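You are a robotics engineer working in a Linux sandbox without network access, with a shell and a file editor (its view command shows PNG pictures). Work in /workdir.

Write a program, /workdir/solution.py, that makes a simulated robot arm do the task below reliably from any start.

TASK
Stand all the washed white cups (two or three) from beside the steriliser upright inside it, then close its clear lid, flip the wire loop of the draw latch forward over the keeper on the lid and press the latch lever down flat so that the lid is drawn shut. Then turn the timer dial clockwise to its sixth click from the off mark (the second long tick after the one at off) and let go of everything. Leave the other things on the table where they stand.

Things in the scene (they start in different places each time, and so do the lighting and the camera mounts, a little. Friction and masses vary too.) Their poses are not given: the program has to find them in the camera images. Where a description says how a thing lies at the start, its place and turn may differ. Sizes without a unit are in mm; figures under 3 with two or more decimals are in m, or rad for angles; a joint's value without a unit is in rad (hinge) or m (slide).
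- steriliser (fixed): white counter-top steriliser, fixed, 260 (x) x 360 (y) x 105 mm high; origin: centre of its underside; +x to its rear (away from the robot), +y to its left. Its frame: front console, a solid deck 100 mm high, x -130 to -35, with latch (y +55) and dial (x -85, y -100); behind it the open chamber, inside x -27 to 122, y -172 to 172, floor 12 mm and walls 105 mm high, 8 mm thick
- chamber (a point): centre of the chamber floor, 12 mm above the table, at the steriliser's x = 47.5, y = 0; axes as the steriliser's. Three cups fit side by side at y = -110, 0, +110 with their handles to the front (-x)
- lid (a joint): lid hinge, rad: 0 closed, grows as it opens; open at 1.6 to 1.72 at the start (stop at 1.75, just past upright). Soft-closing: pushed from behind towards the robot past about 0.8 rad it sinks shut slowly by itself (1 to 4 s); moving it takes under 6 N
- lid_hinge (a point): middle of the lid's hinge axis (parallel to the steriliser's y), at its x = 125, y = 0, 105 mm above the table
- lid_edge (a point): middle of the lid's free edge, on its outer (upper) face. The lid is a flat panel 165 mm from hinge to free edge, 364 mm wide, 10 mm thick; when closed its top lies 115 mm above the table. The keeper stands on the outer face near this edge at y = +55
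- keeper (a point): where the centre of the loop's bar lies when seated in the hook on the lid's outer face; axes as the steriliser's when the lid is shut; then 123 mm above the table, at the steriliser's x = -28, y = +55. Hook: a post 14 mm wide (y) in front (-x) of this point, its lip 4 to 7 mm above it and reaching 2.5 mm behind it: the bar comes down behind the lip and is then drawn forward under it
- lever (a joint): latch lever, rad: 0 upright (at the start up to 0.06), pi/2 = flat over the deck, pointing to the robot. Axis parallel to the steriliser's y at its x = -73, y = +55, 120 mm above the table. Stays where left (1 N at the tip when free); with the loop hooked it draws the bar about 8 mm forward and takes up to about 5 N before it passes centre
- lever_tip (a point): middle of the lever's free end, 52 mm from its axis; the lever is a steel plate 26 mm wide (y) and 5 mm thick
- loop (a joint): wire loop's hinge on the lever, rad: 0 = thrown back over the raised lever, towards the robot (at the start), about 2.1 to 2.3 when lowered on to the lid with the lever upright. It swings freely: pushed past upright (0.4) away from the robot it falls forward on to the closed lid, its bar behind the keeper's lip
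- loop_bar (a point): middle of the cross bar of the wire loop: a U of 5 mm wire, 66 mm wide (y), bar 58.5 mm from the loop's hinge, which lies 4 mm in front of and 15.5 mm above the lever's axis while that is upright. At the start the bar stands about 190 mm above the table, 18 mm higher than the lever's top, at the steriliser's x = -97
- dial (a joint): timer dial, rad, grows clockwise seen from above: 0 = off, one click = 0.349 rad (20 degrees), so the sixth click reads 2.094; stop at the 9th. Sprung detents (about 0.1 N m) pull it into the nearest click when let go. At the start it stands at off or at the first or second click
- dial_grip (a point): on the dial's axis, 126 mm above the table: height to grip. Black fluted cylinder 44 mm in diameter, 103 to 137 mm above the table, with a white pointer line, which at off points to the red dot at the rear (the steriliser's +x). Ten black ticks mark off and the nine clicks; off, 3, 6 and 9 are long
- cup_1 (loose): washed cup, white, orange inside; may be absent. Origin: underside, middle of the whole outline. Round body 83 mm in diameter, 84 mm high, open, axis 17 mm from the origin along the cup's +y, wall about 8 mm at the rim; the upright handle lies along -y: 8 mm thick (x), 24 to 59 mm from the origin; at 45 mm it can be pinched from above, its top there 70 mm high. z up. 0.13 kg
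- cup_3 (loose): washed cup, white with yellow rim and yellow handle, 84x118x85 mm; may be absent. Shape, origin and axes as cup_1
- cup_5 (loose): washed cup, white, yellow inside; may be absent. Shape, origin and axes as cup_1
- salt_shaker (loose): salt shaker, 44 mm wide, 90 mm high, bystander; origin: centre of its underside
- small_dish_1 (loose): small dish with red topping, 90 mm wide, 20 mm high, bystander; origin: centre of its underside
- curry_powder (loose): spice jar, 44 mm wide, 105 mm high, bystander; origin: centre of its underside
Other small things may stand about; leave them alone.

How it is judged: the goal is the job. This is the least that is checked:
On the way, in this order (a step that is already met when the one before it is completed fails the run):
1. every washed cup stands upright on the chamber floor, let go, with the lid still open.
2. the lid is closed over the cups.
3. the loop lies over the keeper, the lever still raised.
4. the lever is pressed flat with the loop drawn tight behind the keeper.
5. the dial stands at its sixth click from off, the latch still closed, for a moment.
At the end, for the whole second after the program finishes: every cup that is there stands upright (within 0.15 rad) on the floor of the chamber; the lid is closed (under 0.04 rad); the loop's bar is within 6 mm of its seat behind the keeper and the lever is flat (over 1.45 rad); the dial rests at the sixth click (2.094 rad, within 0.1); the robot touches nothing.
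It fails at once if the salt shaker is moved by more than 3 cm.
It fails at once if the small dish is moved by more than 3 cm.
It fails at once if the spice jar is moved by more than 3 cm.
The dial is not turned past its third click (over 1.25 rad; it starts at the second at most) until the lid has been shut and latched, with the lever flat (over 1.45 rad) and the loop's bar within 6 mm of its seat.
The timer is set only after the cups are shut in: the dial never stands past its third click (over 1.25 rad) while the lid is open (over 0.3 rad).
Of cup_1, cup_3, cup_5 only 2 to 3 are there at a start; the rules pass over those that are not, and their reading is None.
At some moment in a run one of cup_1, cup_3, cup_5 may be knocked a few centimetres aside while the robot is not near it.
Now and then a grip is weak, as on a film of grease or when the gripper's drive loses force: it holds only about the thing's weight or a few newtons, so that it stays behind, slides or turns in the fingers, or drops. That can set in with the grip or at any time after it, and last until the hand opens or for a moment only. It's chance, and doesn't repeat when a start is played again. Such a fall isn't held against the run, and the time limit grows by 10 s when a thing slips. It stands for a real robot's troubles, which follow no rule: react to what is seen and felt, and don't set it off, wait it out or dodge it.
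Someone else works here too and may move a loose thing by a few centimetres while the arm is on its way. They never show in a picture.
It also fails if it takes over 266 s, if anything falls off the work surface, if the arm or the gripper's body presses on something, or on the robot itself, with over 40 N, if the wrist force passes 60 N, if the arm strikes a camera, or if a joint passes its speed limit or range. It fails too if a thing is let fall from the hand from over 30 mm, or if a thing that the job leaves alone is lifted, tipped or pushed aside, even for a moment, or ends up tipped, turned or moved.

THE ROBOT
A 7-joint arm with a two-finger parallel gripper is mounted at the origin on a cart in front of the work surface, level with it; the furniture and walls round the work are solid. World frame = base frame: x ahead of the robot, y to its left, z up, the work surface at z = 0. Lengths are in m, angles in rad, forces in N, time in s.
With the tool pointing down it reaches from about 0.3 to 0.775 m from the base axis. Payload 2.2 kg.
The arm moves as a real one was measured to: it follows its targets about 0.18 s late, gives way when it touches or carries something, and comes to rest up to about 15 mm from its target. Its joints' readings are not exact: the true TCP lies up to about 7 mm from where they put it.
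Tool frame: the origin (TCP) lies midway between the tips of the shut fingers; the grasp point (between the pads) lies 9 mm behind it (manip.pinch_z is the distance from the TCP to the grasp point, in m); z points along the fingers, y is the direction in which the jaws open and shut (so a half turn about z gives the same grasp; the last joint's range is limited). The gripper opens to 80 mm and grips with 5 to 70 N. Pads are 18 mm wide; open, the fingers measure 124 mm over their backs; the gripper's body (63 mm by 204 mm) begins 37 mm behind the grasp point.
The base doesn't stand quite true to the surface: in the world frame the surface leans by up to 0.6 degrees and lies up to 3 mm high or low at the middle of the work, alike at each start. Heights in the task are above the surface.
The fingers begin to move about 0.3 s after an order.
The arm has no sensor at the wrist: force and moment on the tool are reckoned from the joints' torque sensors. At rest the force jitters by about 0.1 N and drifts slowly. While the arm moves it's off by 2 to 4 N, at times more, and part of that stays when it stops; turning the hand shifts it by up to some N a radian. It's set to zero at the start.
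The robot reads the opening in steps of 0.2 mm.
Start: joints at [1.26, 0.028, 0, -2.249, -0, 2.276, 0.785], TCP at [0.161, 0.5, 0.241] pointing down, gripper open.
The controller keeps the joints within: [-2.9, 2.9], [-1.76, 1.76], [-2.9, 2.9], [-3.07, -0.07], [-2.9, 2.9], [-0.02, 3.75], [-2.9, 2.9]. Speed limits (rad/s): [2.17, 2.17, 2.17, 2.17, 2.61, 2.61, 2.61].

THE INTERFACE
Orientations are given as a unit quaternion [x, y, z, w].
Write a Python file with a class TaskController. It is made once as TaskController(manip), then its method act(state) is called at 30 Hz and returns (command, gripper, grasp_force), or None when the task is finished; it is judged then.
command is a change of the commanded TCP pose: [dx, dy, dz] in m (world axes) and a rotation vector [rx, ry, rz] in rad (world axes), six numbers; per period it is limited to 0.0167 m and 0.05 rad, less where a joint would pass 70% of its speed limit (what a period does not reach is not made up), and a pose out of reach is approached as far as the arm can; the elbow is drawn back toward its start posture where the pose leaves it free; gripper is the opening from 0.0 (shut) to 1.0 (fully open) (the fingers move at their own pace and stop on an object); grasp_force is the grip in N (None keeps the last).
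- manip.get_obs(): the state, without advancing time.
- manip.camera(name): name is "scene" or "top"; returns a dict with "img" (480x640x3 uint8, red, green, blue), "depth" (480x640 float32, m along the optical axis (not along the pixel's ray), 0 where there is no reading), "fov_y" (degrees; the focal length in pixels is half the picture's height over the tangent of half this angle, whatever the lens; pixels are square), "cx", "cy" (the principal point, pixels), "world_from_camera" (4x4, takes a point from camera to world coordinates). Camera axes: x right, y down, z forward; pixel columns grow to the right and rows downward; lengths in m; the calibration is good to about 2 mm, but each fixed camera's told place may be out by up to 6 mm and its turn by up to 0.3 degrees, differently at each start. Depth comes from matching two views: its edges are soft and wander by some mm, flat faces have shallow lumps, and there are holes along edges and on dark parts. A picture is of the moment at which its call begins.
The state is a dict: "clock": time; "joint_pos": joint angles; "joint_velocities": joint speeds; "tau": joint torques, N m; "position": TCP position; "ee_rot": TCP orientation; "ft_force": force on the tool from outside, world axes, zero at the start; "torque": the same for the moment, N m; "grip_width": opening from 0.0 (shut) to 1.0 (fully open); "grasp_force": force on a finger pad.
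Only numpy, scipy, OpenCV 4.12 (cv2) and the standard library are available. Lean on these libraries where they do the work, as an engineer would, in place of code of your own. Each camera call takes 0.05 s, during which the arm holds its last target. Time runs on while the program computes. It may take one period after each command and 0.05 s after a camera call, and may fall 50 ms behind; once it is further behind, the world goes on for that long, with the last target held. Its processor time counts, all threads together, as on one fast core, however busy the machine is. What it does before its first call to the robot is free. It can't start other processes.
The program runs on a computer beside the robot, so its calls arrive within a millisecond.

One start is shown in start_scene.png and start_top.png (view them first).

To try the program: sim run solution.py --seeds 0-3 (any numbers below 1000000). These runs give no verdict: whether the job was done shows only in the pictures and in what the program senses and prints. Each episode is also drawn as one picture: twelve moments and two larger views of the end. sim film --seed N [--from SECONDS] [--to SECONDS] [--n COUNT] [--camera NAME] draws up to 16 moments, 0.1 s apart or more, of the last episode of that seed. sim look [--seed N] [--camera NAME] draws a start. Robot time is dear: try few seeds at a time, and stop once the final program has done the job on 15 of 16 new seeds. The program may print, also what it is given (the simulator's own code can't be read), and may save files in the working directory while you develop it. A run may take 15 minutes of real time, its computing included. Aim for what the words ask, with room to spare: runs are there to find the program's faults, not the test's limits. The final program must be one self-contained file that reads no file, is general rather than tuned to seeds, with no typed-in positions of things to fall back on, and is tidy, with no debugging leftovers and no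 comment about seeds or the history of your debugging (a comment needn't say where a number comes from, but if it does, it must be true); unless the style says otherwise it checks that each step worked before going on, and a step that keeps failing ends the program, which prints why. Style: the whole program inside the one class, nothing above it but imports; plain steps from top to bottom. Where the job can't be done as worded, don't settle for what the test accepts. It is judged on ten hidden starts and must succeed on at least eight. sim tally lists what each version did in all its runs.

View /workdir/start_scene.png

View /workdir/start_top.png

```bash
cd /workdir; ls -la; sim --help; sim run --help; sim film --help; sim look --help; nproc; python3 -c "import matplotlib; print(1)"
```

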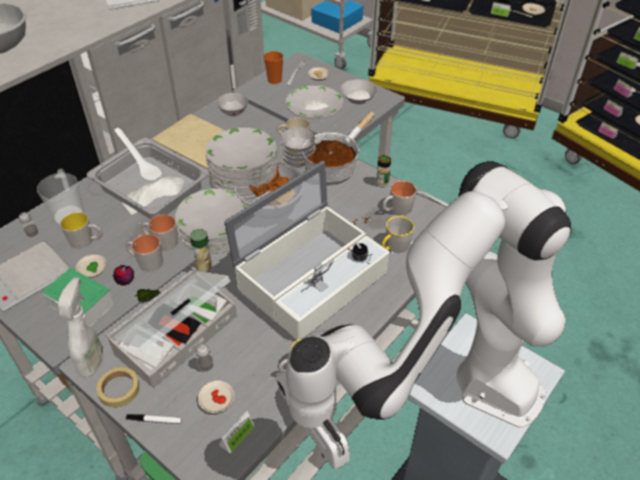

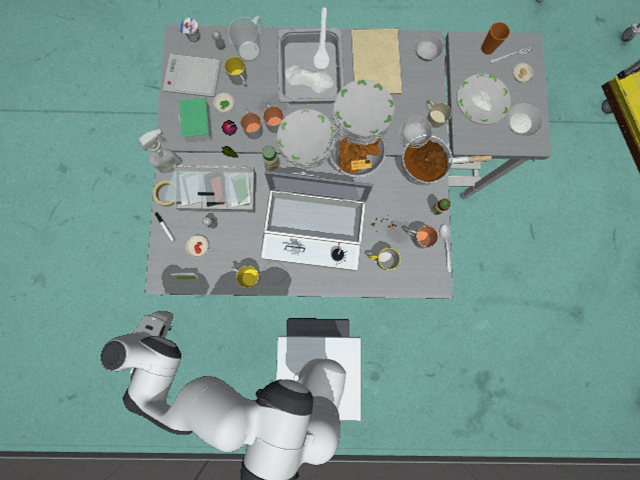

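```text
total 924
drwxr-xr-x  3 agent agent   4096 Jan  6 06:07 .
drwxr-xr-x 23 root  root    4096 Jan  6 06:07 ..
drwxr-xr-x  2 agent agent   4096 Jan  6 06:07 pics
-rw-r--r--  1 agent agent 430333 Jan  1  1970 start_scene.png
-rw-r--r--  1 agent agent 498482 Jan  1  1970 start_top.png
usage: sim [-h] {run,look,film,tally} ...

positional arguments:
  {run,look,film,tally}

options:
  -h, --help            show this help message and exit
usage: sim run [-h] [--seeds SEEDS] [--film] program

positional arguments:
  program

options:
  -h, --help     show this help message and exit
  --seeds SEEDS
  --film
usage: sim film [-h] [--seed SEED] [--from START] [--to STOP] [--n N]
                [--camera CAMERA]

options:
  -h, --help       show this help message and exit
  --seed SEED
  --from START
  --to STOP
  --n N
  --camera CAMERA
usage: sim look [-h] [--seed SEED] [--camera CAMERA]

options:
  -h, --help       show this help message and exit
  --seed SEED
  --camera CAMERA
4
Traceback (most recent call last):
  File "<string>", line 1, in <module>
    import matplotlib; print(1)
    ^^^^^^^^^^^^^^^^^
ModuleNotFoundError: No module named 'matplotlib'
```

```bash
cd /workdir; mkdir -p dev data; cat > dev/grab.py <<'E'
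import numpy as np, pickle, time, os
class TaskController:
    def __init__(s, manip):
        s.m=manip
    def act(s, st):
        d={'st':st,'pinch':s.m.pinch_z}
        for c in ('top','scene'):
            d[c]=[s.m.camera(c) for i in range(4)]
        n=len(os.listdir('/workdir/data'))
        pickle.dump(d,open('/workdir/data/g%d.pkl'%n,'wb'))
        print(n, st, [a for a in dir(s.m) if a[0]!='_'], s.m.pinch_z)
        for c in ('top','scene'): print({k:v for k,v in d[c][0].items() if k not in('img','depth')})
        return None
E
time sim run dev/grab.py --seeds 0-1; ls data pics; sim tally
```

```text
seed 0: ran (1.7 s)
  peaks (forces smoothed over 0.04 s; joint_speed as a share of its limit): {'wrist_N': 0.04, 'joint_speed': 0.0}
  printed:
    0 {'clock': 0.0, 'joint_pos': array([ 1.25989521e+00,  2.66610130e-02,  1.04501871e-04, -2.24793639e+00,
            1.47070687e-08,  2.27616335e+00,  7.85409249e-01]), 'joint_velocities': array([-1.84487821e-03, -1.86481795e-04, -1.39294450e-03,  1.51794304e-05,
            7.64817541e-04,  2.41220756e-03,  2.75381593e-04]), 'tau': array([ -0.10266355, -28.79962327,  -0.04274359,  20.74228944,
             0.4777816 ,   2.22120061,   0.2203329 ]), 'position': array([0.16067065, 0.50021125, 0.24202933]), 'ee_rot': array([ 8.08030965e-01,  5.89139497e-01,  6.31836361e-04, -4.62417730e-04]), 'ft_force': array([0., 0., 0.]), 'torque': array([-0.00156379, -0.00101152, -0.00235219]), 'grasp_force': 0.0, 'grip_width': 1.0002484472049689} ['MotionError', 'camera', 'get_obs', 'pinch_z'] 0.0088
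    {'fov_y': 65.74261551485375, 'cx': 319.99754702079764, 'cy': 235.27572506723104, 'world_from_camera': array([[ 0.00262784, -0.98734497,  0.15856545,  0.33310413],
           [-0.99997879, -0.00353938, -0.00546651,  0.04048911],
           [ 0.00595856, -0.15854772, -0.98733334,  1.46855034],
           [ 0.        ,  0.        ,  0.        ,  1.        ]])}
    {'fov_y': 40.99768948012923, 'cx': 319.8347028860994, 'cy': 242.3102904036167, 'world_from_camera': array([[-0.79571254, -0.42968454,  0.42686385, -0.24593725],
           [-0.6055335 ,  0.57957641, -0.5453626 ,  0.96375137],
           [-0.01306634, -0.69243222, -0.7213646 ,  1.43363043],
           [ 0.        ,  0.        ,  0.        ,  1.        ]])}
seed 1: ran (1.7 s)
  peaks (forces smoothed over 0.04 s; joint_speed as a share of its limit): {'wrist_N': 0.04, 'joint_speed': 0.0}
  printed:
    1 {'clock': 0.0, 'joint_pos': array([ 1.25990115e+00,  2.66664508e-02,  9.62270609e-05, -2.24794230e+00,
            1.69085139e-06,  2.27617904e+00,  7.85397521e-01]), 'joint_velocities': array([-0.00157233,  0.00050568,  0.00216293,  0.00162754,  0.00099877,
            0.00099749,  0.00080935]), 'tau': array([ -0.09968274, -28.77744322,  -0.03208083,  20.76869231,
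             0.4975393 ,   2.22971931,   0.21998562]), 'position': array([0.16067183, 0.50021145, 0.24202529]), 'ee_rot': array([ 8.08028517e-01,  5.89142851e-01,  6.33285929e-04, -4.64121840e-04]), 'ft_force': array([0., 0., 0.]), 'torque': array([ 0.00232116, -0.00531071,  0.00157123]), 'grasp_force': 0.0, 'grip_width': 1.0002484472049689} ['MotionError', 'camera', 'get_obs', 'pinch_z'] 0.0088
    {'fov_y': 65.74261551485375, 'cx': 319.99754702079764, 'cy': 235.27572506723104, 'world_from_camera': array([[-0.01911558, -0.99076261,  0.13425367,  0.3328627 ],
           [-0.9997864 ,  0.0178865 , -0.01035519,  0.02978168],
           [ 0.0078582 , -0.13442294, -0.99089289,  1.46410788],
           [ 0.        ,  0.        ,  0.        ,  1.        ]])}
    {'fov_y': 40.99768948012923, 'cx': 319.8347028860994, 'cy': 242.3102904036167, 'world_from_camera': array([[-7.69585111e-01, -4.60302488e-01,  4.42561156e-01,
            -2.29755851e-01],
           [-6.38543551e-01,  5.53739887e-01, -5.34447632e-01,
             9.82146030e-01],
           [ 9.43810244e-04, -6.93897512e-01, -7.20073157e-01,
             1.43616620e+00],
           [ 0.00000000e+00,  0.00000000e+00,  0.00000000e+00,
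             1.00000000e+00]])}
2 run
data:
g0.pkl
g1.pkl

pics:
version 1, dev/grab.py: 2 runs, on seeds 0-1; peak wrist force 0 N, highest fall 0 mm, largest shift of a thing to be left alone 0 mm
The program as it stands hasn't run.

real	0m58.972s
user	0m0.056s
sys	0m0.011s
```

```bash
cd /workdir; time sim run dev/grab.py --seeds 2-11 | grep -E "^seed|^    [0-9]" | cut -c1-60; ls data pics
cat > dev/v.py <<'E'
import numpy as np, pickle, cv2, sys
def load(n): return pickle.load(open('/workdir/data/g%d.pkl'%n,'rb'))
def cloud(c,depth=None):
    d=c['depth'] if depth is None else depth
    f=240/np.tan(np.radians(c['fov_y'])/2)
    v,u=np.mgrid[:480,:640]
    P=np.stack([(u-c['cx'])/f*d,(v-c['cy'])/f*d,d],-1)
    T=c['world_from_camera']
    return P@T[:3,:3].T+T[:3,3]
def save(n,im): cv2.imwrite('/workdir/pics/'+n+'.png',im[...,::-1] if im.ndim==3 else im)
def heat(z,a,b): return cv2.applyColorMap(np.clip((z-a)/(b-a)*255,0,255).astype(np.uint8),cv2.COLORMAP_TURBO)[...,::-1]
E
cat > dev/a.py <<'E'
from v import *
ims=[]
for n in range(12):
    d=load(n); ims.append(cv2.resize(d['top'][0]['img'][100:320,130:480],None,fx=1.7,fy=1.7,interpolation=cv2.INTER_CUBIC))
save('all',np.vstack([np.hstack(ims[i*3:i*3+3]) for i in range(4)]))
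d=load(0)
for cam,sl in(('top',np.s_[140:310,210:460]),('scene',np.s_[160:360,200:450])):
    c=d[cam][0]; P=cloud(c); h=heat(P[...,2],-.01,.2).copy(); h[c['depth']==0]=0
    save(cam,cv2.resize(np.vstack([c['img'][sl],h[sl]]),None,fx=4,fy=4,interpolation=cv2.INTER_NEAREST))
    a,b=d[cam][0]['depth'][sl],d[cam][1]['depth'][sl]; m=(a>0)&(b>0); print(np.std((a-b)[m]),np.median(abs(a-b)[m]), np.std(d[cam][0]['img'].astype(float)-d[cam][1]['img']))
E
cd dev; python3 a.py
```

```text
seed 2: ran (1.7 s)
    5 {'clock': 0.0, 'joint_pos': array([ 1.25990913e+00,  2
seed 3: ran (1.7 s)
    2 {'clock': 0.0, 'joint_pos': array([ 1.25990338e+00,  2
seed 4: ran (1.7 s)
    4 {'clock': 0.0, 'joint_pos': array([ 1.25990255e+00,  2
seed 5: ran (1.7 s)
    3 {'clock': 0.0, 'joint_pos': array([ 1.25990383e+00,  2
seed 6: ran (1.7 s)
    6 {'clock': 0.0, 'joint_pos': array([ 1.25989468e+00,  2
seed 7: ran (1.7 s)
    7 {'clock': 0.0, 'joint_pos': array([ 1.25989686e+00,  2
seed 8: ran (1.7 s)
    9 {'clock': 0.0, 'joint_pos': array([ 1.25990152e+00,  2
seed 9: ran (1.7 s)
    10 {'clock': 0.0, 'joint_pos': array([ 1.25990866e+00,  
seed 10: ran (1.7 s)
    8 {'clock': 0.0, 'joint_pos': array([ 1.25990107e+00,  2
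seed 11: ran (1.7 s)
    11 {'clock': 0.0, 'joint_pos': array([ 1.25990832e+00,  
data:
g0.pkl
g1.pkl
g10.pkl
g11.pkl
g2.pkl
g3.pkl
g4.pkl
g5.pkl
g6.pkl
g7.pkl
g8.pkl
g9.pkl

pics:
0.007520303 0.0034825802 2.8759842020613884
0.009824665 0.004671812 1.2231538087299048

real	1m16.530s
user	0m0.061s
sys	0m0.071s
```

View /workdir/pics/all.png

View /workdir/pics/top.png

View /workdir/pics/scene.png

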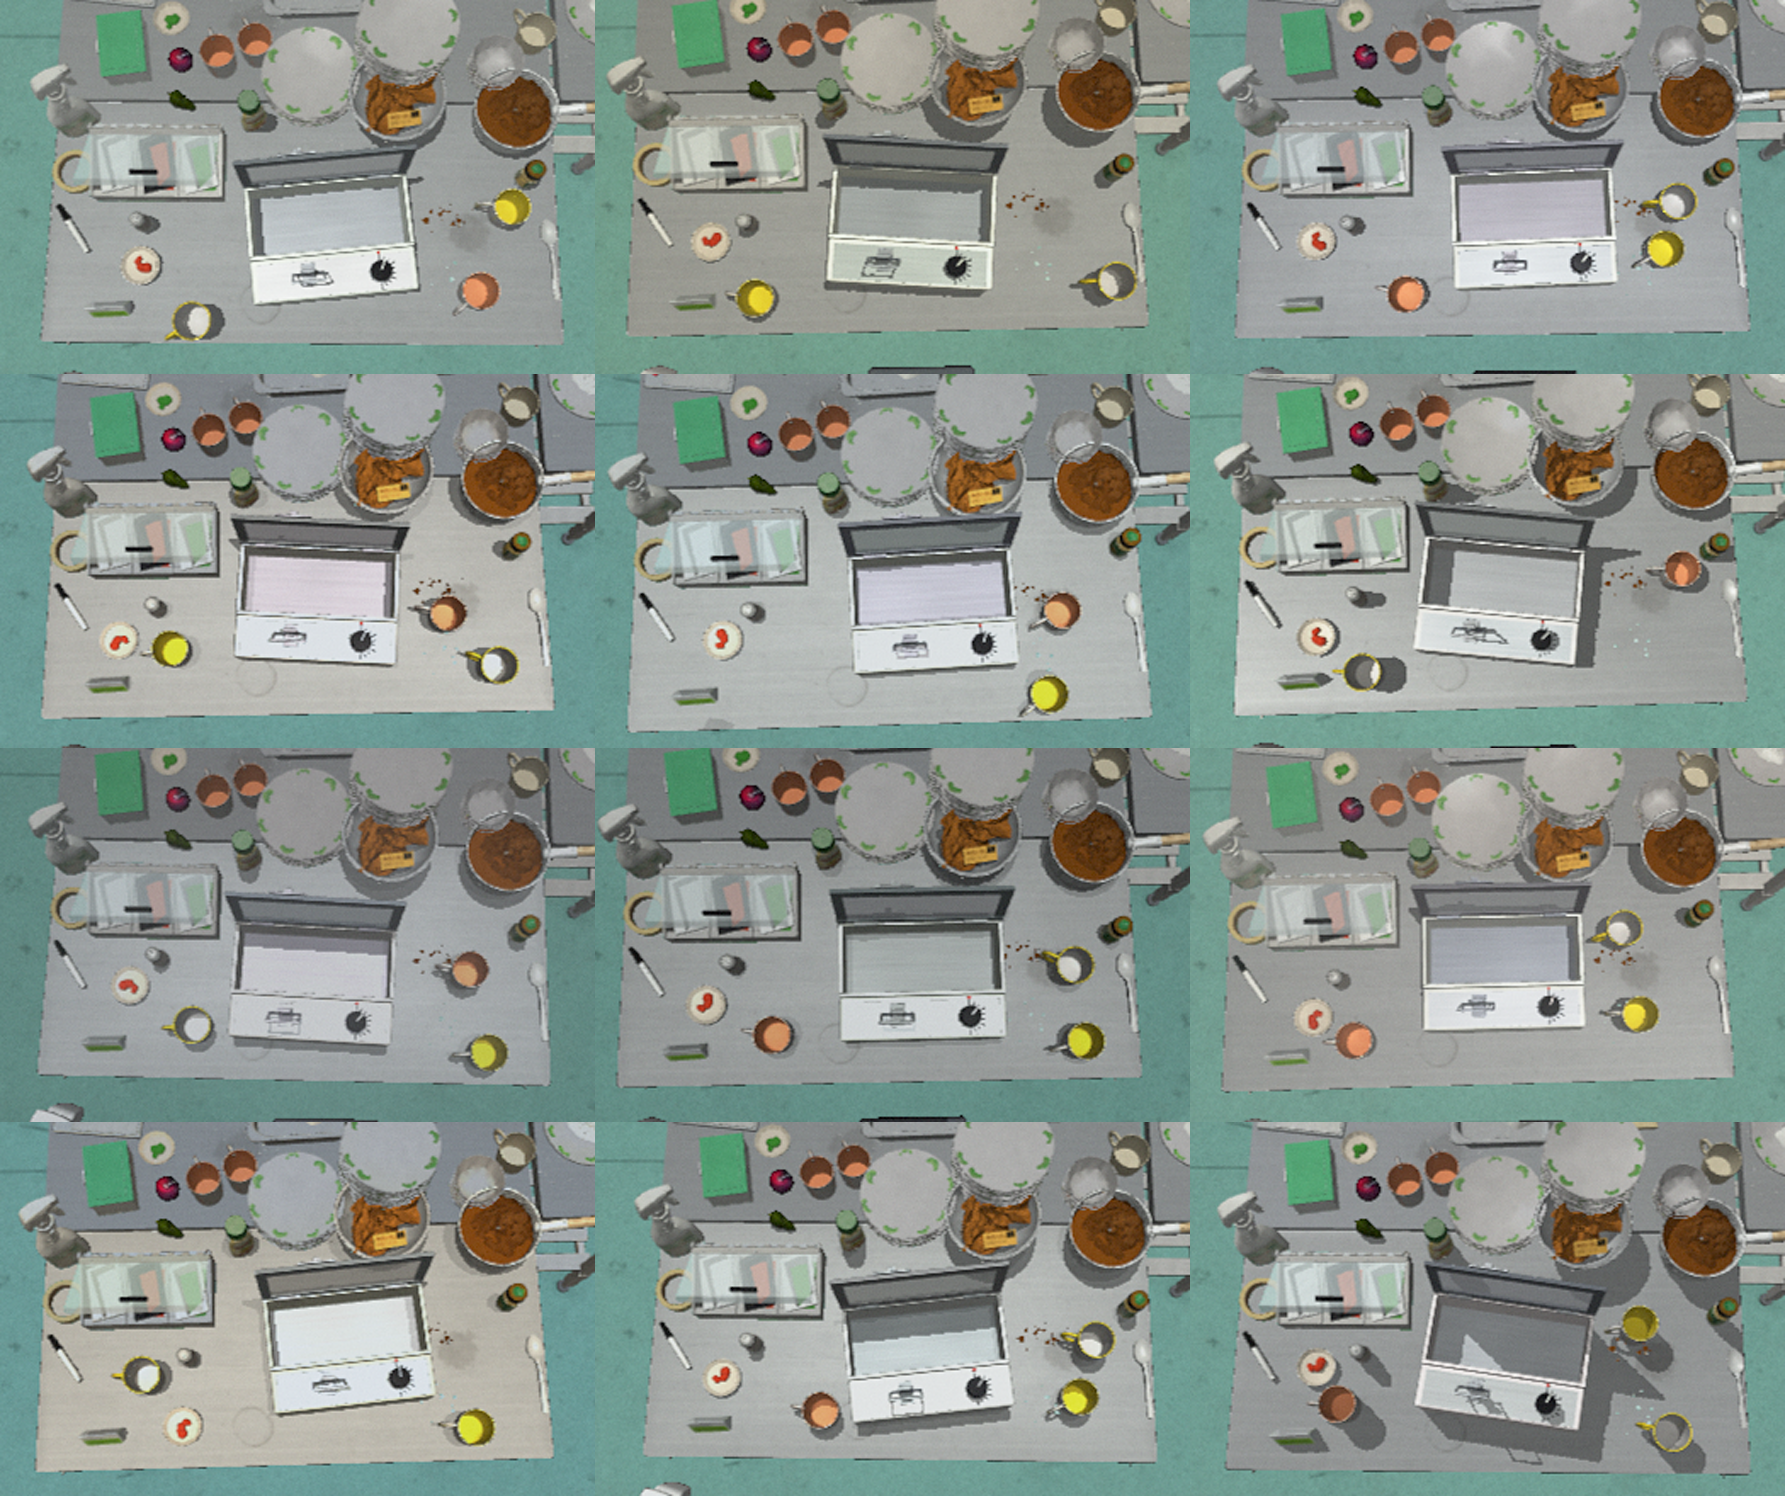

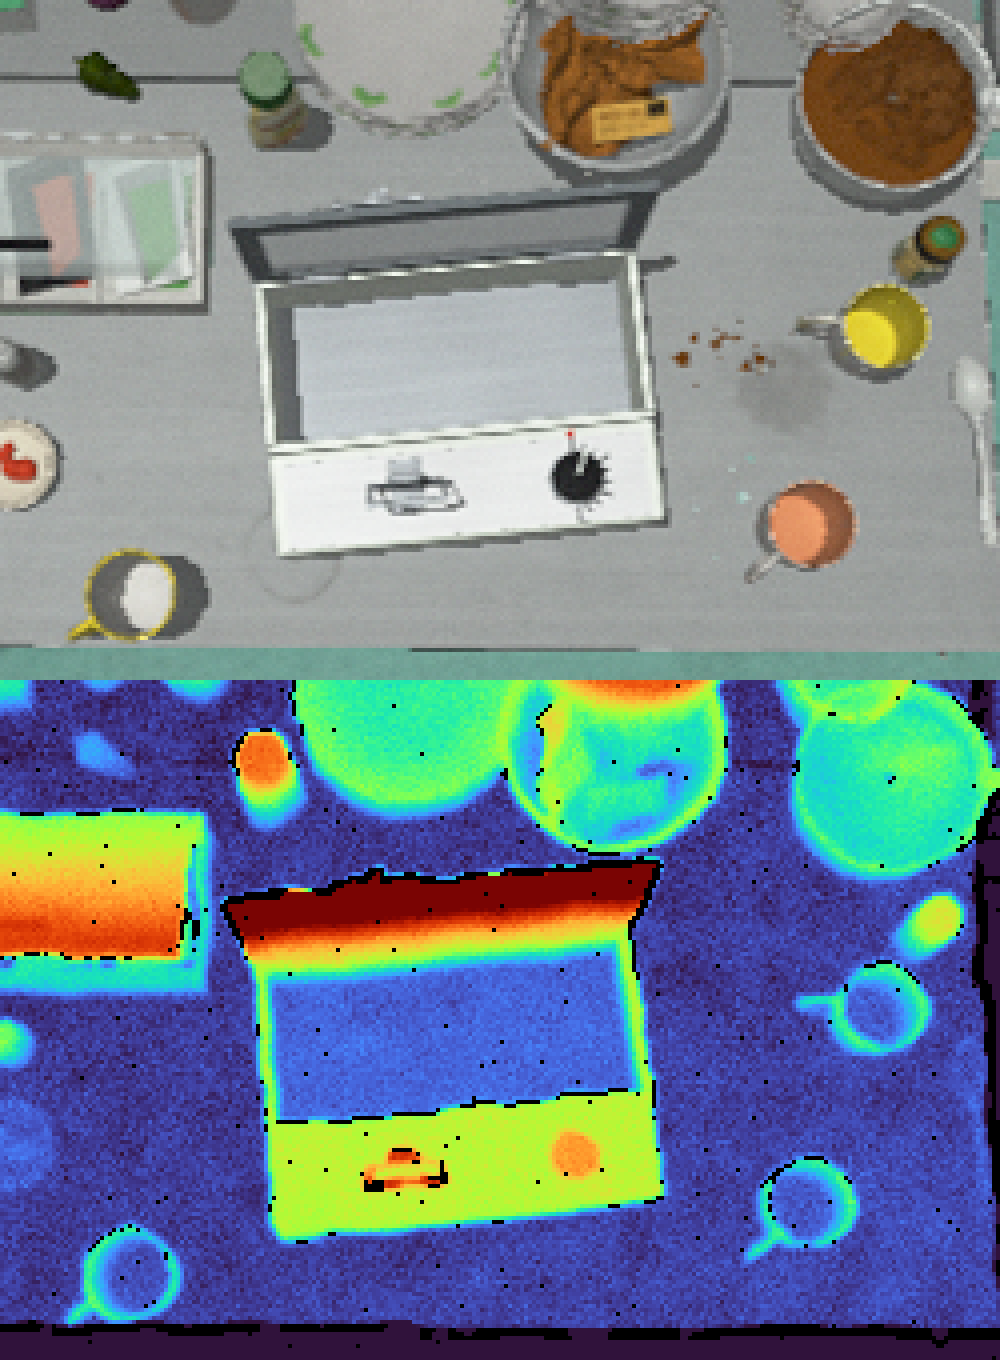

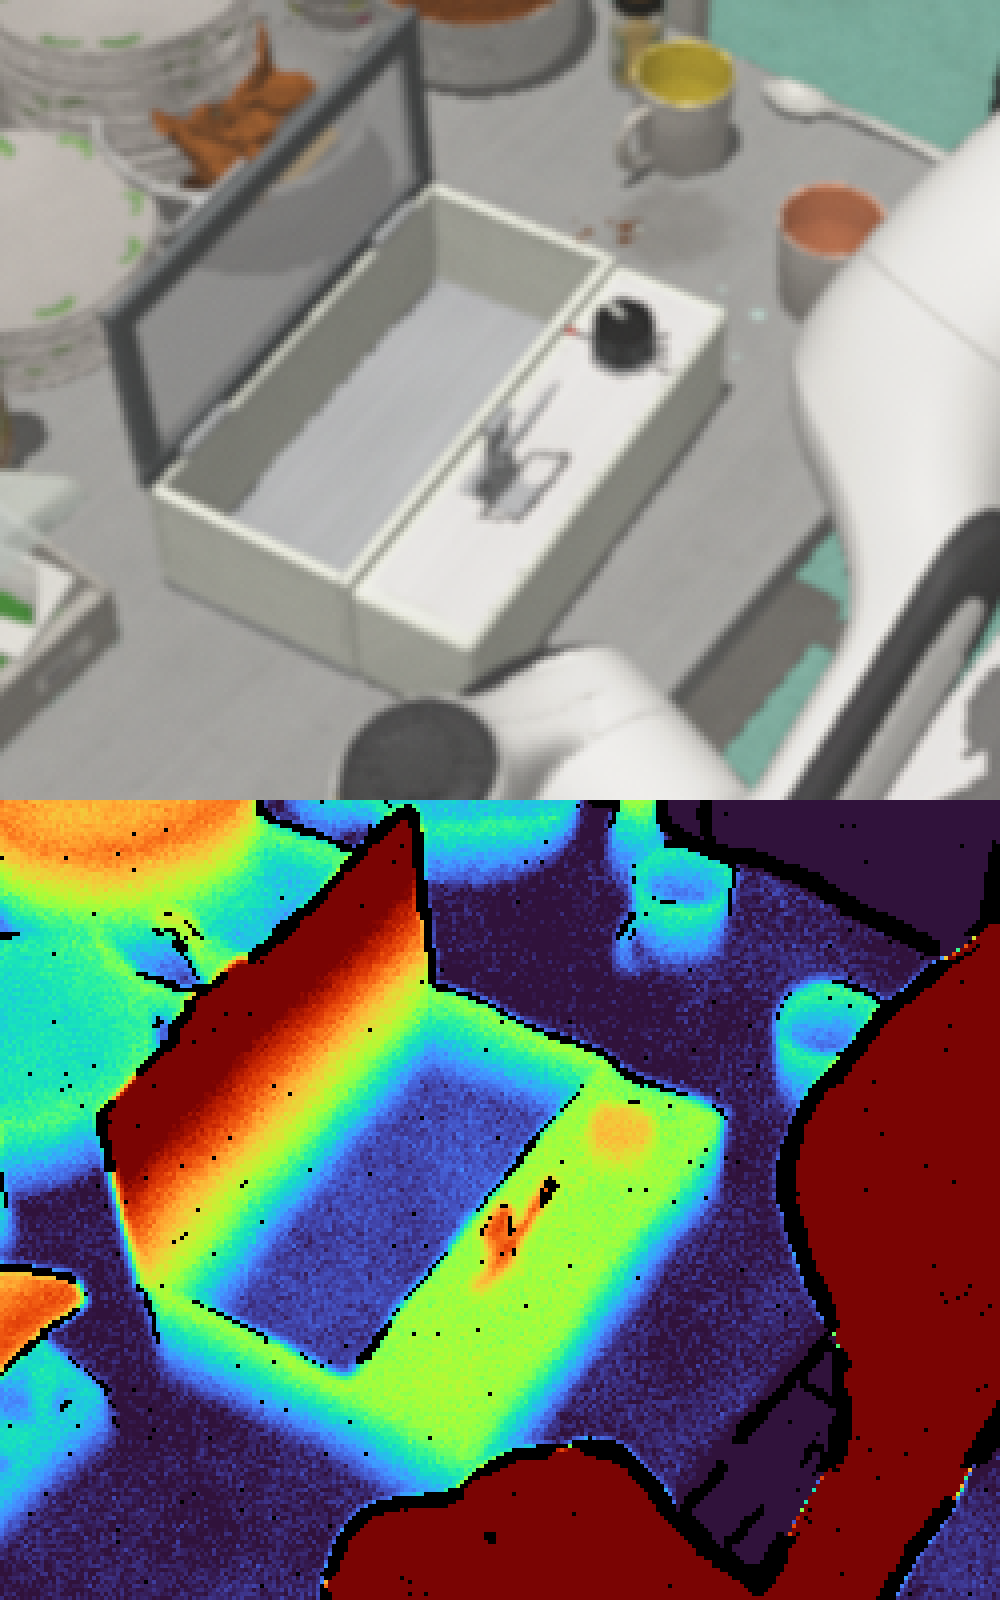

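```bash
cd /workdir/dev; cat > per.py <<'E'
import numpy as np, cv2, time
from scipy import ndimage, optimize
from v import *
class P:
    CELL=0.002; X0,Y0=0.2,-0.65; NX,NY=330,650
    def snap(s,frames):
        c=frames[0]
        D=np.stack([f['depth'] for f in frames]); n=(D>0).sum(0)
        d=D.sum(0)/np.maximum(n,1)
        s.ok=n>0
        i=ndimage.distance_transform_edt(~s.ok,return_distances=False,return_indices=True)
        d=d[tuple(i)]
        s.img=np.mean([f['img'] for f in frames],0).astype(np.float32)
        s.f=240/np.tan(np.radians(c['fov_y'])/2); s.c=np.array([c['cx'],c['cy']]); s.T=c['world_from_camera']
        s.P=cloud(c,d)
        p=s.P[s.ok]; r=np.hypot(p[:,0],p[:,1]); p=p[(r>.3)&(r<.775)&(p[:,0]>.3)&(abs(p[:,2])<.03)]
        A=np.c_[p[:,:2],np.ones(len(p))]; k=np.ones(len(p),bool)
        for t in(.012,.008,.006,.006,.006):
            s.pl=np.linalg.lstsq(A[k],p[k,2],rcond=None)[0]; k=abs(A@s.pl-p[:,2])<t
        s.H=(s.P[...,2]-s.P[...,:2]@s.pl[:2]-s.pl[2]).astype(np.float32)
    def pix(s,xy,h):
        z=xy@s.pl[:2]+s.pl[2]+h
        q=(np.concatenate([xy,z[...,None]],-1)-s.T[:3,3])@s.T[:3,:3]
        return (q[...,:2]/q[...,2:]*s.f+s.c).astype(np.float32)
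    def samp(s,im,xy,h):
        return cv2.remap(im,s.pix(xy,h),None,cv2.INTER_LINEAR,borderMode=cv2.BORDER_REPLICATE)
def grid(x0,x1,y0,y1,c): return np.stack(np.meshgrid(np.arange(x0,x1,c),np.arange(y0,y1,c),indexing='ij'),-1)
def rot(a): return np.array([[np.cos(a),-np.sin(a)],[np.sin(a),np.cos(a)]])
def ster(s):
    G=grid(.25,.8,-.6,.6,.002); h=s.samp(s.H,G,.1)
    m=cv2.morphologyEx((abs(h-.1)<.012).astype(np.uint8),cv2.MORPH_OPEN,np.ones((7,7),np.uint8))
    m=cv2.morphologyEx(m,cv2.MORPH_CLOSE,np.ones((5,5),np.uint8))
    L=grid(-.15,0,-.2,.2,.003)
    tm=((L[...,0]>-.13)&(L[...,0]<-.027)&(abs(L[...,1])<.18))
    best=None
    sc=(abs(h-.1)<.012).astype(np.float32)
    for a in np.arange(-.5,.51,.05):
        K=grid(-.12,.121,-.22,.221,.002)@rot(a)
        t=((abs(K[...,0])<.0515)&(abs(K[...,1])<.18)).astype(np.float32); t-=.7*((abs(K[...,0])<.075)&(abs(K[...,1])<.2))*(1-t)
        r=cv2.filter2D(sc,-1,t,borderType=cv2.BORDER_CONSTANT); i=np.unravel_index(r.argmax(),r.shape)
        if best is None or r[i]>best[0]: best=(r[i],G[i]+rot(a)@[.0785,0],a)
    L=grid(-.15,.1,-.2,.2,.002)
    x,y=L[...,0],abs(L[...,1])
    solid=(x>-.13)&(y<.18)&~((x>-.027)&(y<.172))
    T=cv2.GaussianBlur(solid.astype(np.float32),(0,0),2)
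    use=~((x>-.115)&(x<-.04)&(y<.16))&~((x>-.04)&(y>.15))&(x<0)
    def res(p): return (np.clip(s.samp(s.H,L@rot(p[2]).T+p[:2],.1)/.1,0,1)-T)[use]
    r=optimize.least_squares(res,[*best[1],best[2]],jac=lambda p:np.stack([(res(p+e)-res(p-e))/(2*e.sum()) for e in np.diag([.001,.001,.005])],1),loss='soft_l1',f_scale=.2,max_nfev=15)
    return r.x,best[0]
if __name__=='__main__':
    ims=[];dd=[]
    for n in range(12):
        s=P(); t=time.time(); s.snap(load(n)['top']); p,sc=ster(s)
        L=grid(-.025,.025,-.025,.025,.001)*1.4+[-.085,-.1]
        g=s.samp(s.img.mean(2),L@rot(p[2]).T+p[:2],.137); w=np.clip(90-g,0,40); cen=(L*w[...,None]).sum((0,1))/w.sum()
        print(n,s.pl.round(4),p.round(4),int(sc),(cen*1e3).round(1),round(time.time()-t,2))
        L=grid(-.16,.2,-.22,.22,.001)[::-1,::-1]
        im=s.samp(s.img,L@rot(p[2]).T+p[:2],.1).astype(np.uint8)
        cv2.rectangle(im,(40,70),(400,330),(255,0,0),1); ims.append(im)
        L=grid(-.035,.035,-.035,.035,.00025)[::-1,::-1]+[-.085,-.1]
        im=s.samp(s.img,L@rot(p[2]).T+p[:2],.137).astype(np.uint8); cv2.circle(im,(140,140),88,(255,0,0)); dd.append(im)
    save('all',np.vstack([np.hstack(ims[i*4:i*4+4]) for i in range(3)]))
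    save('dial',np.vstack([np.hstack(dd[i*4:i*4+4]) for i in range(3)]))
E
python3 per.py
```

View /workdir/pics/all.png

View /workdir/pics/dial.png

```text
0 [-0.0036 -0.0037  0.005 ] [0.537  0.0202 0.1011] 7606 [ -87.5 -100.7] 2.02
1 [-0.0038  0.0002 -0.0013] [ 0.5282  0.0312 -0.0721] 7477 [-87.5 -97.7] 1.12
2 [-0.0037 -0.008   0.0032] [ 0.5397 -0.022   0.0266] 7483 [-86.  -97.6] 1.02
3 [-0.0032 -0.0038 -0.0006] [ 0.5488  0.0325 -0.0653] 7472 [-86.5 -98. ] 1.14
4 [-0.0064 -0.0033 -0.0009] [ 0.5454 -0.0173  0.0365] 7491 [-87.5 -99.6] 1.56
5 [ 0.0009 -0.0018  0.0007] [ 0.5494  0.0531 -0.1273] 7392 [ -86.2 -101.5] 1.38
6 [-0.0001 -0.0065  0.0016] [ 0.521   0.0373 -0.0353] 7497 [ -87.4 -100. ] 1.06
7 [ 0.0034 -0.0027  0.0037] [ 0.5268 -0.0108  0.0113] 7553 [-86.4 -96.4] 1.23
8 [-0.0013  0.0011 -0.0041] [ 0.5543  0.0242 -0.0025] 7591 [-85.7 -99.4] 1.31
9 [-0.005  -0.0036  0.005 ] [ 0.5569 -0.0461  0.0834] 7551 [-86.6 -98.6] 0.95
10 [-0.0018 -0.0039 -0.0012] [0.5371 0.0206 0.1151] 7501 [-87.2 -99.5] 1.24
11 [-0.0057 -0.0047  0.0005] [ 0.5377  0.0429 -0.1426] 7544 [ -87.  -101.3] 2.42
```

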